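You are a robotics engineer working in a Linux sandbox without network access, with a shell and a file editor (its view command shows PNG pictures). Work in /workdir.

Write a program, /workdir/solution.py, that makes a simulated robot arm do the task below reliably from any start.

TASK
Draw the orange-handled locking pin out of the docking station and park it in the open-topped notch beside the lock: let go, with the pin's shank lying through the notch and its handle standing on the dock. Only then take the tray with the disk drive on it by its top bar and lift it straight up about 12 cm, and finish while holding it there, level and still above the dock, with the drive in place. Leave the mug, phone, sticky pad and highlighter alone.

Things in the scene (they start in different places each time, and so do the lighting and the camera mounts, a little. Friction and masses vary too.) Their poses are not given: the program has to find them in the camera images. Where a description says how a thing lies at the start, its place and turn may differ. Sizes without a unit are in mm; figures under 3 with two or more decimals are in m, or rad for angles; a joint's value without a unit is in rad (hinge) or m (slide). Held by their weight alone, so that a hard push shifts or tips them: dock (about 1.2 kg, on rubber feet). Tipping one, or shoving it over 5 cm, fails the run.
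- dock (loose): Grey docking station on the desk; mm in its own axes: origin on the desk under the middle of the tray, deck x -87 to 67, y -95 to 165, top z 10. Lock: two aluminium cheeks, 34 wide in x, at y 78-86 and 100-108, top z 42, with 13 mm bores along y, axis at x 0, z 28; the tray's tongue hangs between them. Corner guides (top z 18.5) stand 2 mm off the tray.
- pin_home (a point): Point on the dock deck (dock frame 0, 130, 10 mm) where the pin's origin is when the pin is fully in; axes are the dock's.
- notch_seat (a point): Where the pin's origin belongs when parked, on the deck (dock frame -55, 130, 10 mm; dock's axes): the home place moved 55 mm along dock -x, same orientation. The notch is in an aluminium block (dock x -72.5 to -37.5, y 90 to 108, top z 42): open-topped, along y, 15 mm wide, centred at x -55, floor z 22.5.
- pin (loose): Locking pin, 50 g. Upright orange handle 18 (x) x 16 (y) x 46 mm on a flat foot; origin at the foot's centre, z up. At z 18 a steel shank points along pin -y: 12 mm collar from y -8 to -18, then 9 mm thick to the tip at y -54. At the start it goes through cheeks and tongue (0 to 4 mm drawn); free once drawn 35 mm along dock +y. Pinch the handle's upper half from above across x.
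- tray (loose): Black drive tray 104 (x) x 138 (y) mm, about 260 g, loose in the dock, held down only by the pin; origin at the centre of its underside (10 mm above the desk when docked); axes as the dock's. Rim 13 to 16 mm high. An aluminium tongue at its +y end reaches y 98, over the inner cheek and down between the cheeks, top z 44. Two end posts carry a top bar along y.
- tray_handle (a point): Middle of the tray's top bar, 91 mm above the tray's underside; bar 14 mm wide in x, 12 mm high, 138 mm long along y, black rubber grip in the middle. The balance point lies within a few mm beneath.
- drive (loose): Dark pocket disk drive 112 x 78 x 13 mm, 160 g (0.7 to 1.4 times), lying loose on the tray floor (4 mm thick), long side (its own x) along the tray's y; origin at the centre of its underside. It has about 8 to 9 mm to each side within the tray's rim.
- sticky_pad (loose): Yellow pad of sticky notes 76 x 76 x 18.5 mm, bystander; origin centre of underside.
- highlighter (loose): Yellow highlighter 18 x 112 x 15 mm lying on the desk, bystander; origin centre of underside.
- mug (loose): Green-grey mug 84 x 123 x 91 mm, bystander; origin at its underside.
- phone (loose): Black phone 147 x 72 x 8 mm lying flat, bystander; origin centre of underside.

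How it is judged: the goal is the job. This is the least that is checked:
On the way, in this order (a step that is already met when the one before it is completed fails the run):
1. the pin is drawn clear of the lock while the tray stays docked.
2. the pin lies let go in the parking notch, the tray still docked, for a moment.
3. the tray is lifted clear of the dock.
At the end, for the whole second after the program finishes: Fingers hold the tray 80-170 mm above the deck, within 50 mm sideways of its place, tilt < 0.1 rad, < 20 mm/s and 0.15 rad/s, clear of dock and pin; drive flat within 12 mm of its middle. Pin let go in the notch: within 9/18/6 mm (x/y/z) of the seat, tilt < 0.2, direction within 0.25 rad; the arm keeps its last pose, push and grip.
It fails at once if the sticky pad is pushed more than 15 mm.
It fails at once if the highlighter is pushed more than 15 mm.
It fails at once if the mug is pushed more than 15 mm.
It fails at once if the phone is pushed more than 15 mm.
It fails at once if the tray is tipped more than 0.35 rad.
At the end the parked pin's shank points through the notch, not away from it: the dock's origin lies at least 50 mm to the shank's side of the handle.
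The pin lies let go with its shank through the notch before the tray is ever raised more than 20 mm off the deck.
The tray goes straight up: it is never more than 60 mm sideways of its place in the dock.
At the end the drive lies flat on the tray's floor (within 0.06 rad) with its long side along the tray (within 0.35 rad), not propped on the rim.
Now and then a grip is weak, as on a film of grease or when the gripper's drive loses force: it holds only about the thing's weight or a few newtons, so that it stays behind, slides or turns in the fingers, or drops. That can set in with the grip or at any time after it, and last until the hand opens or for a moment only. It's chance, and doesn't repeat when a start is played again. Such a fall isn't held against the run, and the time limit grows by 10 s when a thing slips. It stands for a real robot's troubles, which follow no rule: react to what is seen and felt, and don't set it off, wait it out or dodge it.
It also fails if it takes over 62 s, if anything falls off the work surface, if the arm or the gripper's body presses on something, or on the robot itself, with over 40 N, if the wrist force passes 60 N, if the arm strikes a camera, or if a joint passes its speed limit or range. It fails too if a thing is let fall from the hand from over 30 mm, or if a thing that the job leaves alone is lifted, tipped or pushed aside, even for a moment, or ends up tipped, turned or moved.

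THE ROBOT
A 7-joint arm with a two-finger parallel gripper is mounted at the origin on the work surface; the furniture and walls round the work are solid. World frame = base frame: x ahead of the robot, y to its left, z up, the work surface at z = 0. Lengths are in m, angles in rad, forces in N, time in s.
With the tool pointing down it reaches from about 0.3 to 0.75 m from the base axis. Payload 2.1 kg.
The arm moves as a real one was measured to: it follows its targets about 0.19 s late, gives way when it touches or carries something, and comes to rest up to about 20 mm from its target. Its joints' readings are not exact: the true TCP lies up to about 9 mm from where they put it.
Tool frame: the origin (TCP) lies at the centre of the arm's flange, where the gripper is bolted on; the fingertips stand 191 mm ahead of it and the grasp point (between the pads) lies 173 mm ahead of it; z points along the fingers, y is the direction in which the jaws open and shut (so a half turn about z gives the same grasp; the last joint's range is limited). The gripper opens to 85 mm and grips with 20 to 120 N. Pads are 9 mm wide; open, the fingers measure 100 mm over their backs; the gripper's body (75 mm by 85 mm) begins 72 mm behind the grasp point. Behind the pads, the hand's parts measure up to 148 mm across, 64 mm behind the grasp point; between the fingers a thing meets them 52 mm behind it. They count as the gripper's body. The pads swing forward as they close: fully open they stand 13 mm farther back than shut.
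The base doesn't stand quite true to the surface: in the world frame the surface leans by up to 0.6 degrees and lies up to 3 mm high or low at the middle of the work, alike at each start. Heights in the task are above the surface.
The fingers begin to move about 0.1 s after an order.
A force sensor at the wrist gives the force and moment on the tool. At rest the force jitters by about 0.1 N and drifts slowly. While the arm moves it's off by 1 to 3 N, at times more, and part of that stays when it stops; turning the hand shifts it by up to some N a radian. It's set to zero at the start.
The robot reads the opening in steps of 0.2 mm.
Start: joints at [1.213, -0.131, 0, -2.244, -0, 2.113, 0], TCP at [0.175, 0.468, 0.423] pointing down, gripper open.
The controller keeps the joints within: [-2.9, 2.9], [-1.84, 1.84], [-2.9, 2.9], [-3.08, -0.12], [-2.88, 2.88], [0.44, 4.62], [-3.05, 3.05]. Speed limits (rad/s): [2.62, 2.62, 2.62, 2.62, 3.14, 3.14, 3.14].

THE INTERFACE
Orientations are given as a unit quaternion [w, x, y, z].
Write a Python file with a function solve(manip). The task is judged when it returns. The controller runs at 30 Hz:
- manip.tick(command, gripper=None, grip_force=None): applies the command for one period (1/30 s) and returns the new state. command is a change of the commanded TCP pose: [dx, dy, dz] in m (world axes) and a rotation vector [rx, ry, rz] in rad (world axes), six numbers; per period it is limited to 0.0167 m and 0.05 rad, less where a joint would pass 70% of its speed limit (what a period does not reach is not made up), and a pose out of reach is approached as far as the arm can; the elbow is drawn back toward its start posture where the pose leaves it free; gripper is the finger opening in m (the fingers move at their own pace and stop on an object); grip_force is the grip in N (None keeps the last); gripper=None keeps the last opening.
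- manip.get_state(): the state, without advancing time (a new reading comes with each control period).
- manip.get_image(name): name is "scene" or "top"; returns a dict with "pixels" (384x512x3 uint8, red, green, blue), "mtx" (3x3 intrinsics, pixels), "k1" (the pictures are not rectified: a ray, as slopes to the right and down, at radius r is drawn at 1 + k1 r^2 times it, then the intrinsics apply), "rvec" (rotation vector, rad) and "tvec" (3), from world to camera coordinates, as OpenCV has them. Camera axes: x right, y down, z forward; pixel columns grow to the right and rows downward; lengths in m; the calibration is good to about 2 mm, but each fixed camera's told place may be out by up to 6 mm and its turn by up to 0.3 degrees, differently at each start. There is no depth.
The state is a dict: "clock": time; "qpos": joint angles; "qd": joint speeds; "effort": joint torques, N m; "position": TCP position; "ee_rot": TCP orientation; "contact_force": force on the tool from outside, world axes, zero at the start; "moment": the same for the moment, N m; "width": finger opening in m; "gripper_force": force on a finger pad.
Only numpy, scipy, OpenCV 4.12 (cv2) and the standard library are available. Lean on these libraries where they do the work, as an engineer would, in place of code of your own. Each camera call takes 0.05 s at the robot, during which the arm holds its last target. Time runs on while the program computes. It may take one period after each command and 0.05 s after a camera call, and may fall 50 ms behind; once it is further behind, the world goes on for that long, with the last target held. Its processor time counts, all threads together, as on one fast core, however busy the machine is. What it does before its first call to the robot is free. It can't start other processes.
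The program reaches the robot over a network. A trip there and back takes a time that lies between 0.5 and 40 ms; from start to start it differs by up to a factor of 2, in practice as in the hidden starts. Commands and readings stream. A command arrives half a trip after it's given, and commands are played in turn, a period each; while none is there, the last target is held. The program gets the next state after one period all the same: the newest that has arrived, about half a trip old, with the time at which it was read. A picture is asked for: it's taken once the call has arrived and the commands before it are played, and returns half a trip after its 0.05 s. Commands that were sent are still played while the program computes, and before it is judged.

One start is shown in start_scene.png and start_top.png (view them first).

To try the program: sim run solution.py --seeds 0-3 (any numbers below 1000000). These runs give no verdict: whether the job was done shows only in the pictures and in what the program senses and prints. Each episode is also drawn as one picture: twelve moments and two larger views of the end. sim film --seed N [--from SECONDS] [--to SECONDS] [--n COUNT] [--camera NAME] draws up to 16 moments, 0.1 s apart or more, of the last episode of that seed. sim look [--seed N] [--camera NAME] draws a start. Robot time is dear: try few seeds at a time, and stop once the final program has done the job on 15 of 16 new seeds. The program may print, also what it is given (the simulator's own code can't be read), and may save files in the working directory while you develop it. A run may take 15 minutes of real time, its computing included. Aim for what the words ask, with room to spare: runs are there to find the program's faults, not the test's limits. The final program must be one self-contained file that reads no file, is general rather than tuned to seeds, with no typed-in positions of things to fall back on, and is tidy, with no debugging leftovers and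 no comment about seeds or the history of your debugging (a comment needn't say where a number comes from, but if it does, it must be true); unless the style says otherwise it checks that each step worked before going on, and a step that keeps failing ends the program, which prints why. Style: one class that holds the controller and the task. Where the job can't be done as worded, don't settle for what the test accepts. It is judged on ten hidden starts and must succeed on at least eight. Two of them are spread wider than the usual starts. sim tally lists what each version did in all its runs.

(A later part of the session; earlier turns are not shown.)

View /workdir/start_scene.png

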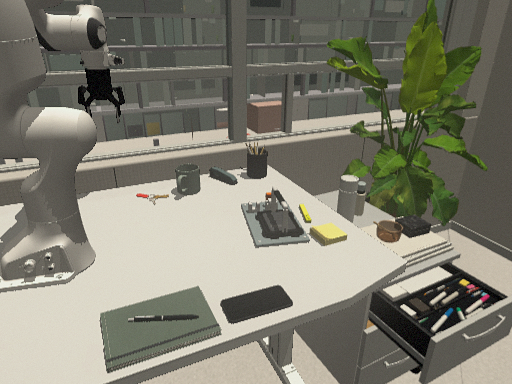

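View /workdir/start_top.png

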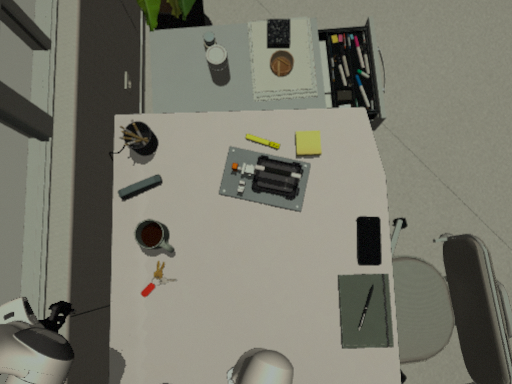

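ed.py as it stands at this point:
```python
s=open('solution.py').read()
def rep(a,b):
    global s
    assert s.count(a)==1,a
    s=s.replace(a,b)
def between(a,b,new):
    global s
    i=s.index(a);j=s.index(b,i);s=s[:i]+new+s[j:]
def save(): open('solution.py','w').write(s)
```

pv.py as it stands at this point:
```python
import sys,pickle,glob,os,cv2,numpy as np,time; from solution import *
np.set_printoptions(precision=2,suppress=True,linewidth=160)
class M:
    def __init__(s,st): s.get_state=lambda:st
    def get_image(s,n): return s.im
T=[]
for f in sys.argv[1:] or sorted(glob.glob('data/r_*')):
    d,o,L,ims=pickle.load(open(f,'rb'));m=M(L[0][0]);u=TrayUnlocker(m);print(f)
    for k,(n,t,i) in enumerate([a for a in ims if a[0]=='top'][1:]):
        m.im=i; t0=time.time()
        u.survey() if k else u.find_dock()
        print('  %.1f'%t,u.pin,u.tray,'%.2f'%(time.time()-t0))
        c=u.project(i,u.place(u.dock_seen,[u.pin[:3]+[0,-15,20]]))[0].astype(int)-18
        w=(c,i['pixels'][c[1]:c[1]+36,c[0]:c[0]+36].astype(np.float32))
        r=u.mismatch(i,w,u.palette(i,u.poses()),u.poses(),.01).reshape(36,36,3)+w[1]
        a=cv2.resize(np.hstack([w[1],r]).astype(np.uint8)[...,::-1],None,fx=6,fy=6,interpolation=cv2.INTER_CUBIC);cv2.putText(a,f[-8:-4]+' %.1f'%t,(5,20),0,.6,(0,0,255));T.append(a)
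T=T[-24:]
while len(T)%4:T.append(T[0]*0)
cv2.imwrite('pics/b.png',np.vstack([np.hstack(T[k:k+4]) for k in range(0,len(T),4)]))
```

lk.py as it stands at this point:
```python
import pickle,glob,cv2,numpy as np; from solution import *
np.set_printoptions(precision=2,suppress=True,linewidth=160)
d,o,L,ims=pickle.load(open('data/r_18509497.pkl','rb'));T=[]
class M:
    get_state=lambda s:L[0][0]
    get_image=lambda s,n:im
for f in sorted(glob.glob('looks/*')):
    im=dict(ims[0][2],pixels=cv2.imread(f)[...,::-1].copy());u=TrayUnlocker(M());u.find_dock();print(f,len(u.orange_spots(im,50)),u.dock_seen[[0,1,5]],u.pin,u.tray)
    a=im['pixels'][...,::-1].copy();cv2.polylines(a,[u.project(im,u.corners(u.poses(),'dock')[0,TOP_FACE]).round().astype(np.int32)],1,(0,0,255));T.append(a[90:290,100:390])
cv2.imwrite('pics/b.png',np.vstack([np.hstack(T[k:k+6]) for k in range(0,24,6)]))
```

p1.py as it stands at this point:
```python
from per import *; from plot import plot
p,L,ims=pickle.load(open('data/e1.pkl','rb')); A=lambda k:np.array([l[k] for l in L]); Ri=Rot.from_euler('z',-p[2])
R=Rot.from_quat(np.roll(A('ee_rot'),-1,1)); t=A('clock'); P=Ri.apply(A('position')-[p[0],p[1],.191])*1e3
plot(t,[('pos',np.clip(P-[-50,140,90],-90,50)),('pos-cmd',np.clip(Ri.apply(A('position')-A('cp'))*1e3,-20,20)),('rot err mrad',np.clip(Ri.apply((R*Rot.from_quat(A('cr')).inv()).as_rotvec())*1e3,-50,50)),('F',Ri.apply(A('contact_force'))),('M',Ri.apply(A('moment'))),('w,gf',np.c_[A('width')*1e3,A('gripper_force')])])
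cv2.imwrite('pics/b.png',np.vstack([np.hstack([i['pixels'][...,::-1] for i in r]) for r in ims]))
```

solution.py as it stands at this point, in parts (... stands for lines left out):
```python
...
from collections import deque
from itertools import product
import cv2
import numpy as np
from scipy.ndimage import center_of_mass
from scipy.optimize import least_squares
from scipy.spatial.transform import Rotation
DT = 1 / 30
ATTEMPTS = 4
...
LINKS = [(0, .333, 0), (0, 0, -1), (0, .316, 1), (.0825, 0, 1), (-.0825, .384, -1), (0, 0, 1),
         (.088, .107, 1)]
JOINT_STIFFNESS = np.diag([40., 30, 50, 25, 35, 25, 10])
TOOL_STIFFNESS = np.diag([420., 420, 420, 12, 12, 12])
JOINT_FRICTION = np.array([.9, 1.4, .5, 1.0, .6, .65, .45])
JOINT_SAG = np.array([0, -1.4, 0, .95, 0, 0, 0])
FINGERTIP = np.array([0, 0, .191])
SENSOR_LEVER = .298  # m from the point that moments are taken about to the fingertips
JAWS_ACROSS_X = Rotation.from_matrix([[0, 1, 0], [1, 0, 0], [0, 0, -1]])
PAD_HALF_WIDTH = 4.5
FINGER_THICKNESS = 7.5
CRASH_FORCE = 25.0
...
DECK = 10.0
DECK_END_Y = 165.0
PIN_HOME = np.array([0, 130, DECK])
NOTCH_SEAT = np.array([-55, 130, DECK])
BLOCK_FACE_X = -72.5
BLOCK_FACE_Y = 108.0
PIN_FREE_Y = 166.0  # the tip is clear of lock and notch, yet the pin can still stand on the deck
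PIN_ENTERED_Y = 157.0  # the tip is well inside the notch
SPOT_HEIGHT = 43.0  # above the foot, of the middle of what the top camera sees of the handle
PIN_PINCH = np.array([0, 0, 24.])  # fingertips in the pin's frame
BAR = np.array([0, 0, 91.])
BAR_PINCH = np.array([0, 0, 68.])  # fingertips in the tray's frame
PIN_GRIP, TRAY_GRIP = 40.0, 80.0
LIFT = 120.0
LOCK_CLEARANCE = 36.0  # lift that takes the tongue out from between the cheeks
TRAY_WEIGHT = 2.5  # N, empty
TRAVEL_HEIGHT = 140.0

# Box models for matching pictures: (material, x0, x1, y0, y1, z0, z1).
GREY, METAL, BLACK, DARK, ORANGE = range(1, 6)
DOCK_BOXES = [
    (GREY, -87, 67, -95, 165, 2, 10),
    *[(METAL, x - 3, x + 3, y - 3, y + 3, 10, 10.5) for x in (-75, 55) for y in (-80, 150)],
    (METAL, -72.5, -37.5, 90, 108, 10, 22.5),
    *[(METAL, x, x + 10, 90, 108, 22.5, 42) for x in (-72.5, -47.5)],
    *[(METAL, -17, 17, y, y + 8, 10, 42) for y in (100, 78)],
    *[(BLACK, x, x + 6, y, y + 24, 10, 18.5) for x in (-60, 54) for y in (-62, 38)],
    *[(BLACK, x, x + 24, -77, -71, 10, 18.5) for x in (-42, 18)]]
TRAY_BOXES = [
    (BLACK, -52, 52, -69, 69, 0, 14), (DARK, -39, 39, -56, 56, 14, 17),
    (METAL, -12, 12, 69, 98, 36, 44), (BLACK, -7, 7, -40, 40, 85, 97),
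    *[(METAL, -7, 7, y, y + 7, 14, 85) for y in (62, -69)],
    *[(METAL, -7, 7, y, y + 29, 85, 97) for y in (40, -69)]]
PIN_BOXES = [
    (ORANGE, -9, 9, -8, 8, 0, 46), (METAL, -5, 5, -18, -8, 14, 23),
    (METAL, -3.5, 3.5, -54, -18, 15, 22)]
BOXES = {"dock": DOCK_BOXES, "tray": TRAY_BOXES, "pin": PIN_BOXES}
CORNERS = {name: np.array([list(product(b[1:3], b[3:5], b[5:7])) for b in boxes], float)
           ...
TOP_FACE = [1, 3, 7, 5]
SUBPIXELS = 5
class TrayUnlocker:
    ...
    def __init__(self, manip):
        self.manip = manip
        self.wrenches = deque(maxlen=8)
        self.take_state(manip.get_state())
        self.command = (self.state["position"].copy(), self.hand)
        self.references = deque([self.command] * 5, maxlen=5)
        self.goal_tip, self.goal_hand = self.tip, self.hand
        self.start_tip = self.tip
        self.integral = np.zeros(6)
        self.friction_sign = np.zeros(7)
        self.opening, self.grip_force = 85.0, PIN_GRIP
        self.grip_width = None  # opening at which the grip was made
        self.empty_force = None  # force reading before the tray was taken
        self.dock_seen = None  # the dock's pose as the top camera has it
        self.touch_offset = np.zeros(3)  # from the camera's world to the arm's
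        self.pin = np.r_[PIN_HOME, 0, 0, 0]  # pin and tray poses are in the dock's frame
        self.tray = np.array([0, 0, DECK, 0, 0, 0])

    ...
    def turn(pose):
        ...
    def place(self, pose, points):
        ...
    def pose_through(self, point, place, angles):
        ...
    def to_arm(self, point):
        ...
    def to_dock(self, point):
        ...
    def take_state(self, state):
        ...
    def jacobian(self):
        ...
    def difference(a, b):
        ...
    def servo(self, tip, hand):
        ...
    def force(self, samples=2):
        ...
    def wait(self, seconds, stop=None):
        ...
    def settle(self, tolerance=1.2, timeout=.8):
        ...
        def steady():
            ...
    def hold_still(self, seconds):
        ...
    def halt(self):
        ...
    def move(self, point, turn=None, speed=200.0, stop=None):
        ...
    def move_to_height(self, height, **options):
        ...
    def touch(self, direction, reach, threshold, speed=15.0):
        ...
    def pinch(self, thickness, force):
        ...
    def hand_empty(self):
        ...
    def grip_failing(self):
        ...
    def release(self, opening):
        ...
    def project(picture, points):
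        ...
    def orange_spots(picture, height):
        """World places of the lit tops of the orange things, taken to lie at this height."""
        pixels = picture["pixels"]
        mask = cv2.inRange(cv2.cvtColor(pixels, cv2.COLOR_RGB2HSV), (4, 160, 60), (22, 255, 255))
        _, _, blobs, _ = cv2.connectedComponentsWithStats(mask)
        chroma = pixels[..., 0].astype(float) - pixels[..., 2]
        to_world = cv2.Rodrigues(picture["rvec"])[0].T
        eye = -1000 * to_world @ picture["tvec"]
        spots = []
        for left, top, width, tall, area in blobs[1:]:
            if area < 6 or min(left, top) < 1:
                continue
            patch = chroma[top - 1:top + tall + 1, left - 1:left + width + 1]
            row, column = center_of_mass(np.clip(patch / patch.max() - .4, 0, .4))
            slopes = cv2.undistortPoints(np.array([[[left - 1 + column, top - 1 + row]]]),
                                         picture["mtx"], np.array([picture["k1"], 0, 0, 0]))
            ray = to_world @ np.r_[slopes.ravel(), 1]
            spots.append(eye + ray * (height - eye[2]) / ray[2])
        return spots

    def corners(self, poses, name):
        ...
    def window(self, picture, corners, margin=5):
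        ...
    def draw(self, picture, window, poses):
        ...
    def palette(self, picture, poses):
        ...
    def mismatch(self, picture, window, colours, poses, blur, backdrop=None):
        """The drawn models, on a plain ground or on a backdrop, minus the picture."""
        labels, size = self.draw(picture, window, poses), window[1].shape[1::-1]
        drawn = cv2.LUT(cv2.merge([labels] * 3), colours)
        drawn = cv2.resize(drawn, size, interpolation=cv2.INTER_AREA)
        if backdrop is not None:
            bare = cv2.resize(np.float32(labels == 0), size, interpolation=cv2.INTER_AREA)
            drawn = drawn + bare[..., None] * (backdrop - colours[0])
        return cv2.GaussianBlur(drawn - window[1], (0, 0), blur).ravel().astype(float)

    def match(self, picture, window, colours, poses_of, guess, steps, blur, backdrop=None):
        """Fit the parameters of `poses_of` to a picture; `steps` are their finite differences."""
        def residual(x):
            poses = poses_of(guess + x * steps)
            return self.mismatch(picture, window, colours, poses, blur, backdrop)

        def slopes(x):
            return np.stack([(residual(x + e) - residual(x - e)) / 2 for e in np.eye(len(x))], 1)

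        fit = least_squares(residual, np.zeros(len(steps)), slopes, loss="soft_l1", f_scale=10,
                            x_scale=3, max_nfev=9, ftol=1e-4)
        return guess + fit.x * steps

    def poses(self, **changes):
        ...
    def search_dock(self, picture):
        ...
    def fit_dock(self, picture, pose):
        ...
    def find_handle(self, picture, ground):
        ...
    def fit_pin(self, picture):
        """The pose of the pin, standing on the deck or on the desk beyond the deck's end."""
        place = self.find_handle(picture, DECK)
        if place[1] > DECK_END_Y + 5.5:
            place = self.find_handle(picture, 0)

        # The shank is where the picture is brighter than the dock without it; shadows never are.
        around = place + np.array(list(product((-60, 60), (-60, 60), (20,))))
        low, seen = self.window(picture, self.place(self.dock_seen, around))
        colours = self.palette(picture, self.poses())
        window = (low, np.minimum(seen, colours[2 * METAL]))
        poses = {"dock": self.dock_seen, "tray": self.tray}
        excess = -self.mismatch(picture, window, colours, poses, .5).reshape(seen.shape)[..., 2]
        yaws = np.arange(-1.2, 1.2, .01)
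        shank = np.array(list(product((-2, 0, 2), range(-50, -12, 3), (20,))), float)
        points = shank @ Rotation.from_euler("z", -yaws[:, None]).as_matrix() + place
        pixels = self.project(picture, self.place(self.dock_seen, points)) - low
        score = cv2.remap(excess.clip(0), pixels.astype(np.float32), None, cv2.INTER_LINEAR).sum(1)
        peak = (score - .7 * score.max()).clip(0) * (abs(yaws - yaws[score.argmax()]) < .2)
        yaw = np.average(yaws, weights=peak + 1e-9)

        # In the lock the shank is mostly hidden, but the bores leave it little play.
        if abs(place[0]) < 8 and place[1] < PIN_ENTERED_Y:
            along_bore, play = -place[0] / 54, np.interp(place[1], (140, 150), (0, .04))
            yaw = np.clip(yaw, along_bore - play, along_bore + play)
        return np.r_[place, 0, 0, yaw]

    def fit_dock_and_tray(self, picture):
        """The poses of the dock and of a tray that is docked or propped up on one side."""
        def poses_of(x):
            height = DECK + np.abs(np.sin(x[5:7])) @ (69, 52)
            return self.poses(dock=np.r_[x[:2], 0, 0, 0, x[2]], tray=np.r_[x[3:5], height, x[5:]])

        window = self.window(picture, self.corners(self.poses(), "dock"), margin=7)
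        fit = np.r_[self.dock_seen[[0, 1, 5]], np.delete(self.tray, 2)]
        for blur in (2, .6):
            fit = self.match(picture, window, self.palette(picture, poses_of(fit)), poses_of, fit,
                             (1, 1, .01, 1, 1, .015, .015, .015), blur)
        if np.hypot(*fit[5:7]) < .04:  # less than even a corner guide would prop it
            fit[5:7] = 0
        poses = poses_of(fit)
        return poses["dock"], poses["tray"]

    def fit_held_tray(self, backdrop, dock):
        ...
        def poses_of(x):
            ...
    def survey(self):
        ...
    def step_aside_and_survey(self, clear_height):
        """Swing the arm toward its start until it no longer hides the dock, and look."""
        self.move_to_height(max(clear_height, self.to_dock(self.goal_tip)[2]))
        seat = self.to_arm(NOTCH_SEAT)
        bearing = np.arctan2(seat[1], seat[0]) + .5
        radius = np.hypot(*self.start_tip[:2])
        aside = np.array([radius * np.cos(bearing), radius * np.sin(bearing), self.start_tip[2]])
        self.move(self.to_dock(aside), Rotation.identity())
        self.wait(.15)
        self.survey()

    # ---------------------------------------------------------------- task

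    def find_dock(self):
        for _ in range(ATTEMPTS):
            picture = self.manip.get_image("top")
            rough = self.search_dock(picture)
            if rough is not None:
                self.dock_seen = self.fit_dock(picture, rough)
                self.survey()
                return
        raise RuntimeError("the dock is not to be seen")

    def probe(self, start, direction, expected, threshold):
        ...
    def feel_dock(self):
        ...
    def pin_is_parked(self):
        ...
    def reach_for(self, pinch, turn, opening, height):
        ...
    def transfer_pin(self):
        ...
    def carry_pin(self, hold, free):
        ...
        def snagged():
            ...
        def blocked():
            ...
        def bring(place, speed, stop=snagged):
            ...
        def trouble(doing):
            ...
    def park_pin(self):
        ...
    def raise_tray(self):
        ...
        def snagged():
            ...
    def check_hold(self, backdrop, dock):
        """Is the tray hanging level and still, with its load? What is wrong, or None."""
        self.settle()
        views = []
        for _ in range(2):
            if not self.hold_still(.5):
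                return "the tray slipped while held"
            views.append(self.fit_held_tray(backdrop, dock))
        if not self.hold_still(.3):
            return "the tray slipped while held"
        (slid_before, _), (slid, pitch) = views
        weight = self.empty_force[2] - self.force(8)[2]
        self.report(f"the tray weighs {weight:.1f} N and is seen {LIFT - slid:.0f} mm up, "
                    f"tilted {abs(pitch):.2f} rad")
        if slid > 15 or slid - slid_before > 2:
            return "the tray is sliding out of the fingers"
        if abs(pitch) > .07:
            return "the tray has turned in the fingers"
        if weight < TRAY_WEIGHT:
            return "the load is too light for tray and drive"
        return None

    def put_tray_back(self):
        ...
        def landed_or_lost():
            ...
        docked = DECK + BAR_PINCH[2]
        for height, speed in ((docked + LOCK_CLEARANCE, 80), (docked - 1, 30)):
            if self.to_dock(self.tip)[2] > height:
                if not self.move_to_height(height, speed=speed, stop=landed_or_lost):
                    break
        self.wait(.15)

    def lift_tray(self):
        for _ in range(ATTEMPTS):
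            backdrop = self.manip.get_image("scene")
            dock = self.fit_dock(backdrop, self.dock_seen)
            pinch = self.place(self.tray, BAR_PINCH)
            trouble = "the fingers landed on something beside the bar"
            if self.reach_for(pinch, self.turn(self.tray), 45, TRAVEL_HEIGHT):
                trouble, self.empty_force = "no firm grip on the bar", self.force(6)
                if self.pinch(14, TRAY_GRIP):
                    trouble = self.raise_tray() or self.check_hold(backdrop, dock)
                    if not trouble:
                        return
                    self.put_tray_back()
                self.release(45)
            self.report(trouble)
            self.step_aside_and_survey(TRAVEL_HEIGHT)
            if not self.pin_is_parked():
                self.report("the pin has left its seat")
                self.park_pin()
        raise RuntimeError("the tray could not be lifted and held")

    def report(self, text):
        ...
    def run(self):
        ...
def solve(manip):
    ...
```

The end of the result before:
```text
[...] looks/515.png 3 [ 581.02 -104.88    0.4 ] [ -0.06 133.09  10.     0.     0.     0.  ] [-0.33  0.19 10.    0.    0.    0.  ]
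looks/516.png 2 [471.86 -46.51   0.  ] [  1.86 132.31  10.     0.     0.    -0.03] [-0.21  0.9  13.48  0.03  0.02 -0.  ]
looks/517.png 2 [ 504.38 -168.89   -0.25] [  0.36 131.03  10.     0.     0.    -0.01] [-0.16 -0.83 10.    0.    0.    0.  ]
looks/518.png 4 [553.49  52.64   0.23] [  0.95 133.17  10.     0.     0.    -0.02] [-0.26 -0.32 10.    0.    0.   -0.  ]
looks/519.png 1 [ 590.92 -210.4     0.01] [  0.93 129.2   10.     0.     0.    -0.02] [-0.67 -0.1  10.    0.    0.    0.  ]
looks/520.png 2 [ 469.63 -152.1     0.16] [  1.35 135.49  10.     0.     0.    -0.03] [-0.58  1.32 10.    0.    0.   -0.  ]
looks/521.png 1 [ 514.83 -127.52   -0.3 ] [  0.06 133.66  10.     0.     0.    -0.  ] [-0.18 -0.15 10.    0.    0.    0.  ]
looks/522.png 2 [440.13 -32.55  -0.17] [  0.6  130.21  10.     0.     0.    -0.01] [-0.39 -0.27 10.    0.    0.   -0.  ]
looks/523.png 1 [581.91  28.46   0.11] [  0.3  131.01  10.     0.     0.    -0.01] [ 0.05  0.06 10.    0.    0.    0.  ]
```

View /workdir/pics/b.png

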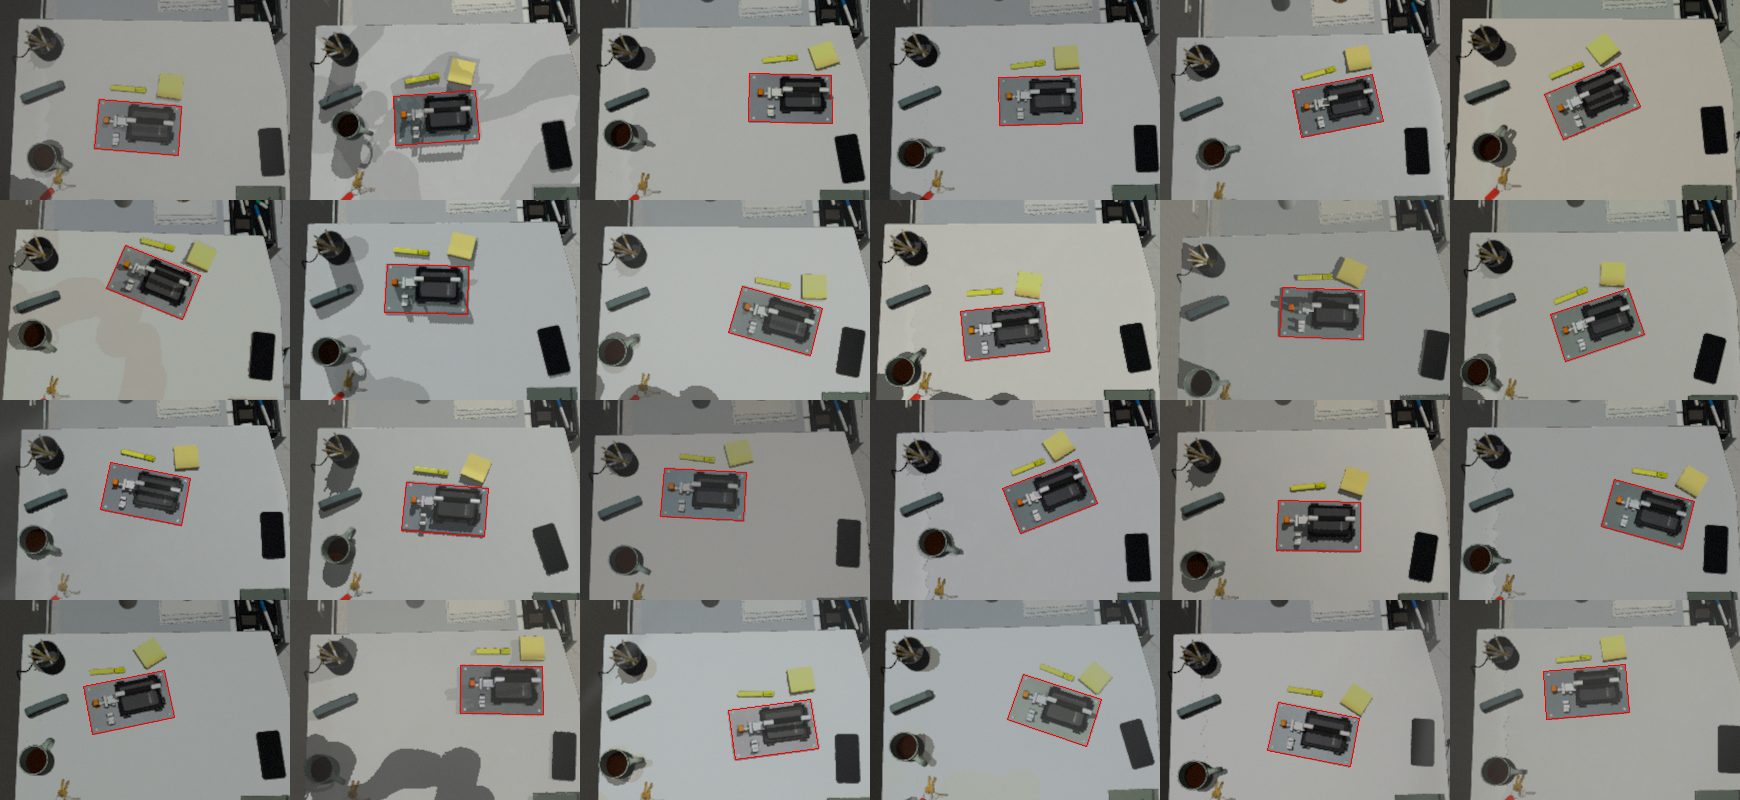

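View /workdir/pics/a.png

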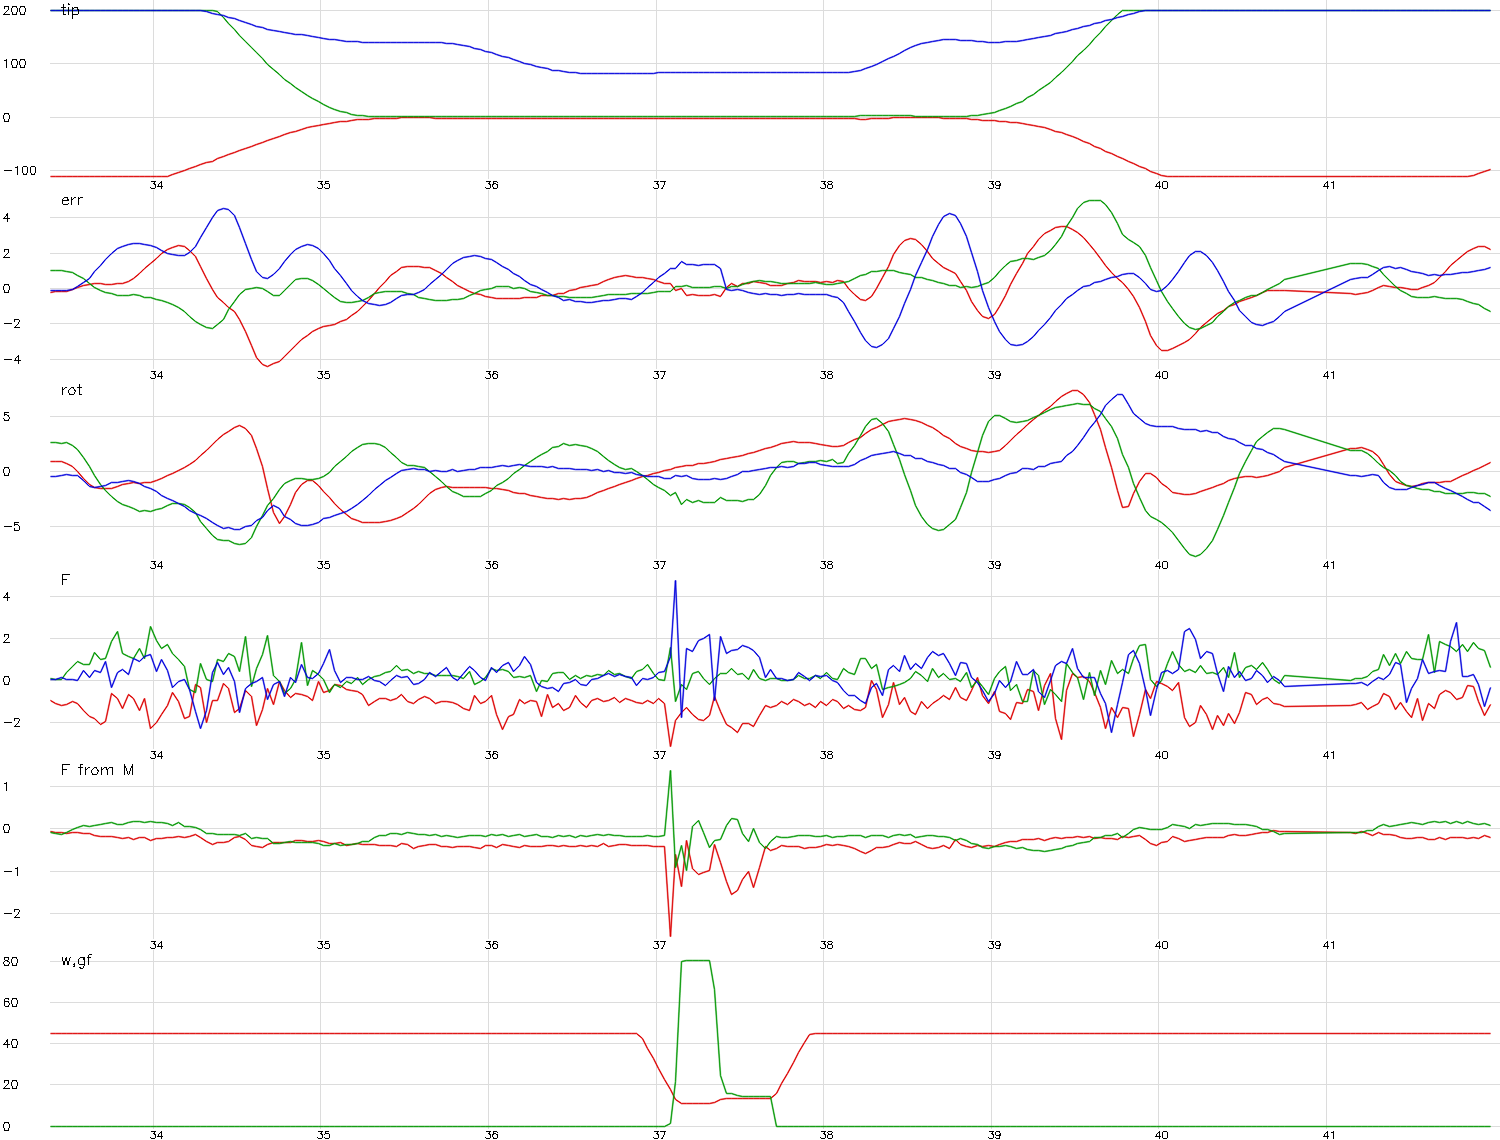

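```bash
cd /workdir; cat > lk2.py <<'E'
import pickle,glob,cv2,numpy as np,sys; from solution import *
np.set_printoptions(precision=3,suppress=True,linewidth=160)
d,o,L,ims=pickle.load(open('data/r_18509497.pkl','rb'));T=[]
class M:
    get_state=lambda s:L[0][0]
    get_image=lambda s,n:i
for k in sys.argv[1:]:
    i=dict(ims[0][2],pixels=cv2.imread('looks/%s.png'%k)[...,::-1].copy());u=TrayUnlocker(M());r0=u.search_dock(i);r1=u.fit_dock(i,r0);u.find_dock()
    h=u.project(i,u.place(u.dock_seen,[u.pin[:3]+[0,0,43]]))[0].round().astype(int)
    print(k,r0[[0,1,5]],r1[[0,1,5]],u.dock_seen[[0,1,5]],cv2.cvtColor(i['pixels'],cv2.COLOR_RGB2HSV)[h[1],h[0]],i['pixels'][h[1],h[0]])
    c=u.project(i,u.place(u.dock_seen,[[-10,35,10]]))[0].astype(int)-[55,40]
    w=(c,i['pixels'][c[1]:c[1]+80,c[0]:c[0]+110].astype(np.float32))
    r=u.mismatch(i,w,u.palette(i,u.poses()),u.poses(),.01).reshape(80,110,3)+w[1]
    a=cv2.resize(np.hstack([w[1],r]).astype(np.uint8)[...,::-1],None,fx=4,fy=4,interpolation=cv2.INTER_CUBIC);cv2.putText(a,k,(5,20),0,.6,(0,0,255));T.append(a)
cv2.imwrite('pics/b.png',np.vstack([np.hstack(T[k:k+2]) for k in range(0,len(T),2)]))
E
python3 lk2.py 513 506 507 516 510 521 520 500
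```

View /workdir/pics/b.png

```text
513 [527.399 -34.419  -0.062] [525.48  -33.959  -0.05 ] [523.086 -34.083  -0.054] [ 12 201 183] [183  98  39]
506 [603.03  -32.468  -0.342] [599.235 -28.699  -0.367] [598.801 -27.986  -0.368] [ 19 255 164] [164 104   0]
507 [592.364  25.887   0.018] [588.604  25.622  -0.   ] [587.714  25.193   0.   ] [ 15 255 177] [177  88   0]
516 [470.37  -46.162  -0.022] [472.805 -46.8     0.001] [471.865 -46.514   0.004] [ 14 252 190] [190  92   2]
510 [504.463 -58.811  -0.062] [510.841 -57.481  -0.013] [510.845 -56.692  -0.015] [ 11 196 174] [174  90  40]
521 [ 510.198 -124.231   -0.342] [ 514.479 -127.966   -0.301] [ 514.831 -127.52    -0.3  ] [ 20 178 168] [168 129  51]
520 [ 477.427 -147.07     0.218] [ 470.368 -151.718    0.161] [ 469.626 -152.1      0.164] [ 19 184 177] [177 129  49]
500 [468.731  15.858  -0.022] [464.413  17.053  -0.057] [464.856  17.578  -0.054] [ 17 179 160] [160 110  48]
```

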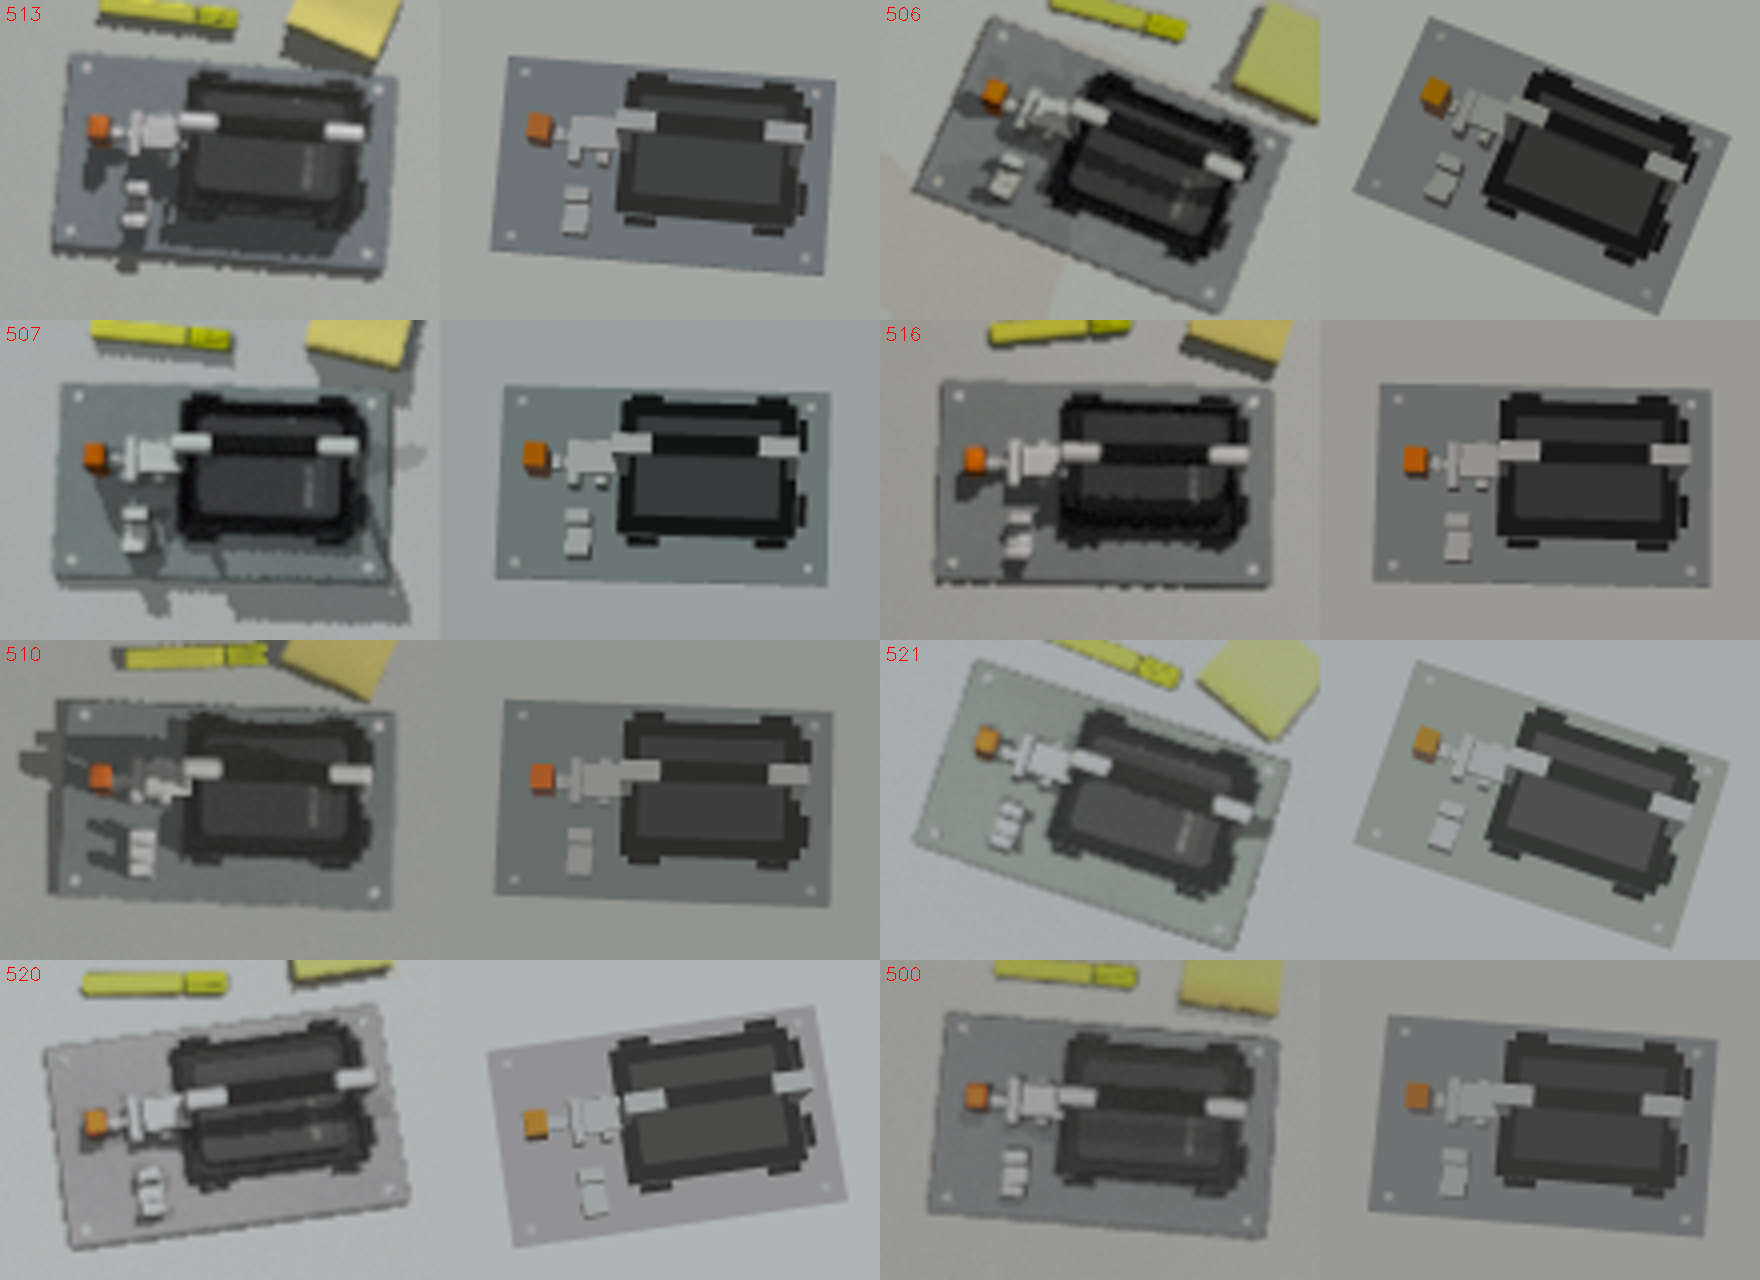

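```bash
cd /workdir; sed -i 's/(4, 160, 60), (22, 255, 255)/(3, 120, 45), (25, 255, 255)/; s/if area < 6 or min/if not 10 <= area <= 120 or min/' solution.py
for s in $(seq 524 547); do f=$(sim look --seed $s --camera top | grep -o '/workdir.*png'); cp $f looks/$s.png; done
cat > ev.py <<'E'
import pickle,glob,cv2,numpy as np,sys,time; from solution import *
from multiprocessing import Pool
cv2.setNumThreads(1)
np.set_printoptions(precision=2,suppress=True,linewidth=160)
d,o,L,ims=pickle.load(open('data/r_18509497.pkl','rb'))
I=[dict(ims[0][2],pixels=cv2.imread(f)[...,::-1].copy()) for f in sorted(glob.glob('looks/*'))]
def run(cfg):
    hp,sh,loss,fs=cfg
    class U(TrayUnlocker):
        def match(self,picture,window,colours,poses_of,guess,steps,blur,backdrop=None):
            def residual(x):
                r=self.mismatch(picture,window,colours,poses_of(guess+x*steps),blur,backdrop).reshape(window[1].shape)
                r=np.where(r>0,sh*r,r)
                if hp: r=r-cv2.GaussianBlur(r,(0,0),hp*blur)
                return r.ravel()
            sl=lambda x:np.stack([(residual(x+e)-residual(x-e))/2 for e in np.eye(len(x))],1)
            return guess+steps*least_squares(residual,np.zeros(len(steps)),sl,loss=loss,f_scale=fs,x_scale=3,max_nfev=9,ftol=1e-4).x
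    R=[];t=time.time()
    for i in I:
        class M:
            get_state=lambda s:L[0][0]
            get_image=lambda s,n:i
        u=U(M());u.find_dock();R.append(np.r_[u.pin[0],u.pin[1]-132,u.tray[:2],u.tray[3:]*100,u.dock_seen[5]*100])
    R=np.array(R);return cfg,R,(time.time()-t)/len(I)
if __name__=='__main__':
    out=Pool(4).map(run,[(0,1,'soft_l1',10),(3,1,'soft_l1',5),(0,.3,'soft_l1',10),(3,.3,'soft_l1',5),(3,.5,'soft_l1',5),(3,.5,'linear',5),(2,1,'soft_l1',5),(3,.15,'linear',5)])
    ym=np.median([r[1][:,-1] for r in out],0)
    for c,R,t in out:
        R[:,-1]-=ym;print(c,'%.2f'%t,'\n  rms',np.sqrt((R**2).mean(0)),'max',abs(R).max(0),abs(R).argmax(0))
E
OMP_NUM_THREADS=1 python3 ev.py
```

```text
(0, 1, 'soft_l1', 10) 0.50 
  rms [1.23 1.7  0.45 0.51 1.15 1.09 0.37 0.32] max [5.39 4.21 1.31 1.32 4.25 5.5  1.08 1.16] [13 29 45 20  6 13  1  1]
(3, 1, 'soft_l1', 5) 0.68 
  rms [1.02 1.42 0.56 0.65 0.81 1.02 0.33 0.12] max [4.2  2.78 1.82 1.22 4.09 4.01 0.97 0.44] [13 29 13  5 35 41 27  5]
(0, 0.3, 'soft_l1', 10) 0.52 
  rms [1.1  1.55 0.47 0.77 0.77 0.86 0.37 0.26] max [5.27 3.45 1.19 1.77 3.72 4.49 1.19 1.1 ] [13 29 45 17  6 13 13 13]
(3, 0.3, 'soft_l1', 5) 0.64 
  rms [0.8  1.39 0.48 0.82 0.38 0.45 0.26 0.07] max [2.91 2.59 1.1  1.66 2.66 3.15 0.61 0.32] [13 29  6  5  6  6 24  7]
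(3, 0.5, 'soft_l1', 5) 0.67 
  rms [0.95 1.4  0.53 0.73 0.64 0.58 0.26 0.08] max [4.23 2.57 1.67 1.44 3.52 3.39 0.69 0.29] [13 19 13  5 35  6 24  5]
(3, 0.5, 'linear', 5) 0.66 
  rms [0.84 1.36 0.45 0.91 0.41 0.5  0.22 0.06] max [2.98 2.42 1.09 2.04 2.85 3.44 0.57 0.16] [13 19  6  5  6  6  6  1]
(2, 1, 'soft_l1', 5) 0.65 
  rms [0.94 1.38 0.57 0.71 0.97 0.89 0.35 0.17] max [3.42 2.78 1.65 1.33 4.29 4.12 1.09 0.66] [13 29 13  4 35 41  6 13]
(3, 0.15, 'linear', 5) 0.64 
  rms [0.72 1.38 0.5  1.27 0.48 0.49 0.35 0.14] max [2.45 2.58 1.4  2.66 3.29 3.41 0.94 0.42] [13 20 15 30  6  6  2 27]
```

```bash
cd /workdir; cat > e5.py <<'E'
from ed import *
rep('''        """Fit the parameters of `poses_of` to a picture; `steps` are their finite differences."""
''','''        """Fit the parameters of `poses_of` to a picture; `steps` are their finite differences.

        To keep shadows from pulling the fit, only edges count, and darkness less than brightness.
        """
''')
rep('''            return self.mismatch(picture, window, colours, poses, blur, backdrop)
''','''            miss = self.mismatch(picture, window, colours, poses, blur, backdrop)
            miss[miss > 0] *= .35
            return (miss - cv2.GaussianBlur(miss, (0, 0), 3 * blur)).ravel().astype(float)
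''')
rep("(0, 0), blur).ravel().astype(float)","(0, 0), blur)")
rep(".5).reshape(seen.shape)[..., 2]",".5)[..., 2]")
rep("< .04:  # less","< .05:  # less")
rep('''                self.survey()
                return
''','''                self.survey()
                # The locked pin lies on the bores' axis, 0 to 4 mm drawn.
                self.pin = np.r_[np.clip(self.pin[:3], PIN_HOME, PIN_HOME + (0, 4, 0)), 0, 0, 0]
                return
''')
rep("self.tray = np.array([0, 0, DECK, 0, 0, 0])","self.tray = TRAY_DOCKED")
rep("BAR = np","TRAY_DOCKED = np.array([0, 0, DECK, 0, 0, 0])\nBAR = np")
rep("    def lift_tray(self):\n","    def lift_tray(self):\n        self.tray = TRAY_DOCKED  # the guides keep it there until it is first lifted\n")
rep("TRAY_WEIGHT = 2.5  # N, empty","LEAST_LOAD = 3.0  # N, more than the tray weighs without the drive")
rep('''        if weight < TRAY_WEIGHT:
            return "the load is too light for tray and drive"
''','''        if weight < LEAST_LOAD:
            self.report("the load feels light: the drive may be missing")
''')
rep("Is the tray hanging level and still, with its load?","Watch whether the tray hangs level and still.")
save()
E
python3 e5.py; python3 pv.py | tail -42; cat > hv.py <<'E'
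import pickle,glob,numpy as np,time; from solution import *
np.set_printoptions(precision=3,suppress=True)
for f in sorted(glob.glob('data/r_*')):
    d,o,L,ims=pickle.load(open(f,'rb'));S=[i[2] for i in ims if i[0]=='scene']
    if len(S)<3: continue
    class M:
        get_state=lambda s:L[-1][0]
        get_image=lambda s,n:im
    u=TrayUnlocker(M());u.dock_seen=d;u.touch_offset=o;dk=u.fit_dock(S[-3],d);r=[]
    for im in S[-2:]: r.append(u.fit_held_tray(S[-3],dk))
    for dz in(8,10): u.tip=u.tip+[0,0,dz]; r.append(u.fit_held_tray(S[-3],dk))
    print(f,(dk-d)[[0,1,5]],*r)
E
python3 hv.py
```

```text
  23.4 [-54.72 129.02  10.     0.     0.     0.03] [-0.2  -0.81 10.    0.    0.    0.  ] 0.49
  31.5 [-60.66 127.47  10.     0.     0.     0.23] [-0.22 -1.01 10.    0.    0.   -0.  ] 0.53
  39.3 [-56.04 130.54  10.     0.     0.    -0.04] [-0.31 -1.19 10.    0.    0.    0.  ] 0.47
data/r_17881854.pkl
  0.2 [  0. 130.  10.   0.   0.   0.] [-0.2   0.36 10.    0.    0.    0.  ] 0.93
  22.0 [-57.07 157.75  10.     0.     0.     0.  ] [-0.41  0.34 10.    0.    0.    0.  ] 0.67
  31.3 [-56.13 172.73   0.     0.     0.     0.  ] [-0.26  0.34 10.    0.    0.    0.  ] 0.74
  38.8 [-58.99 172.65   0.     0.     0.     0.04] [-0.16  0.3  10.    0.    0.   -0.  ] 0.77
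  46.7 [-60.37 172.54   0.     0.     0.     0.04] [-0.31  0.33 10.    0.    0.   -0.  ] 0.55
data/r_18184971.pkl
  0.2 [  0. 130.  10.   0.   0.   0.] [-0.26  0.36 10.    0.    0.    0.  ] 0.80
  20.0 [-32.26 164.38  10.     0.     0.    -0.31] [-0.39  0.29 10.    0.    0.    0.  ] 0.76
data/r_18185908.pkl
  0.2 [  0.   132.93  10.     0.     0.     0.  ] [-0.04 -0.66 10.    0.    0.    0.  ] 0.77
  20.2 [-56.13 167.92  10.     0.     0.    -0.  ] [-0.11 -0.44 10.    0.    0.    0.  ] 0.57
data/r_18353089.pkl
  0.2 [  0.   132.38  10.     0.     0.     0.  ] [-0.35 -0.43 10.    0.    0.    0.  ] 0.62
  22.4 [-54.73 130.28  10.     0.     0.     0.02] [-0.35 -0.44 10.    0.    0.    0.  ] 0.82
data/r_18353838.pkl
  0.2 [  0.   131.35  10.     0.     0.     0.  ] [-0.11 -0.52 10.    0.    0.   -0.  ] 1.09
  22.5 [-55.97 129.52  10.     0.     0.     0.05] [-0.24 -0.41 10.    0.    0.   -0.  ] 0.74
data/r_18355012.pkl
  0.1 [  0. 130.  10.   0.   0.   0.] [-0.2  -0.66 10.    0.    0.    0.  ] 0.82
  22.3 [-55.48 128.81  10.     0.     0.     0.05] [-0.21 -0.64 10.    0.    0.    0.  ] 0.67
data/r_18371666.pkl
  0.2 [  0. 130.  10.   0.   0.   0.] [-0.17  0.3  10.    0.    0.    0.  ] 1.23
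  23.1 [-54.66 129.83  10.     0.     0.     0.04] [-0.16  0.33 10.    0.    0.    0.  ] 0.49
  31.8 [-54.56 129.64  10.     0.     0.     0.04] [-1.78  1.25 10.    0.    0.   -0.  ] 0.70
data/r_18495353.pkl
  0.2 [  0.   132.38  10.     0.     0.     0.  ] [-0.33 -0.47 10.    0.    0.    0.  ] 0.94
  22.4 [-54.8  130.24  10.     0.     0.     0.02] [-0.15 -0.32 10.    0.    0.    0.  ] 0.69
  33.4 [-54.7  130.06  10.     0.     0.     0.02] [-0.9   0.2  10.    0.    0.   -0.02] 0.69
data/r_18508932.pkl
  0.2 [  0.   131.39  10.     0.     0.     0.  ] [-0.17 -0.57 10.    0.    0.   -0.  ] 0.69
  20.2 [-32.55 165.66  10.     0.     0.     0.05] [-0.22 -0.43 10.    0.    0.    0.  ] 0.65
  31.0 [-54.75 129.98  10.     0.     0.     0.  ] [-0.27 -0.5  10.    0.    0.   -0.  ] 0.79
  42.5 [-54.61 129.93  10.     0.     0.     0.  ] [ 1.36 -0.56 10.    0.    0.   -0.  ] 0.70
data/r_18509497.pkl
  0.1 [  0. 130.  10.   0.   0.   0.] [-0.2  -0.66 10.    0.    0.    0.  ] 0.78
  22.7 [-55.36 128.97  10.     0.     0.     0.04] [-0.25 -0.65 10.    0.    0.    0.  ] 0.55
  33.0 [-55.23 128.57  10.     0.     0.     0.05] [ 1.86  0.74 13.28  0.   -0.06  0.03] 0.78
  40.8 [-55.13 128.52  10.     0.     0.     0.05] [ 1.95 -0.74 13.39 -0.   -0.07  0.03] 0.75
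data/r_17859405.pkl [ 1.005 -0.963  0.008] [-0.854 -0.001] [-0.849 -0.002] [ 6.607 -0.   ] [17.137 -0.007]
data/r_17868157.pkl [-8.886  0.639  0.001] [-0.649 -0.   ] [-0.878  0.004] [ 7.503 -0.001] [21.99   0.046]
data/r_17872867.pkl [-4.408 -1.562 -0.003] [ 1.734 -0.008] [ 1.048 -0.004] [ 9.075 -0.003] [18.941 -0.005]
data/r_18353089.pkl [-0.085 -3.587  0.001] [ 1.353 -0.015] [ 1.473 -0.015] [ 9.143 -0.008] [19.415 -0.01 ]
data/r_18353838.pkl [-4.978 -4.654 -0.011] [ 1.958 -0.   ] [0.113 0.008] [ 8.403 -0.001] [18.     0.018]
data/r_18355012.pkl [ 0.438  5.954 -0.004] [-1.828 -0.   ] [-1.907 -0.   ] [ 6.332 -0.   ] [16.492 -0.003]
data/r_18371666.pkl [ 5.762 -8.661  0.008] [ 0.791 -0.001] [ 0.463 -0.   ] [ 8.326 -0.   ] [18.288 -0.   ]
data/r_18495353.pkl [ 0.109 -3.834  0.005] [ 0.919 -0.018] [ 0.988 -0.017] [ 8.963 -0.012] [19.291 -0.02 ]
data/r_18508932.pkl [-5.442 -5.095 -0.012] [ 1.389 -0.   ] [ 1.535 -0.   ] [8.709 0.003] [18.793  0.005]
data/r_18509497.pkl [ 0.456  6.103 -0.004] [-1.462 -0.011] [-1.537 -0.011] [ 6.163 -0.014] [16.25  -0.012]
```

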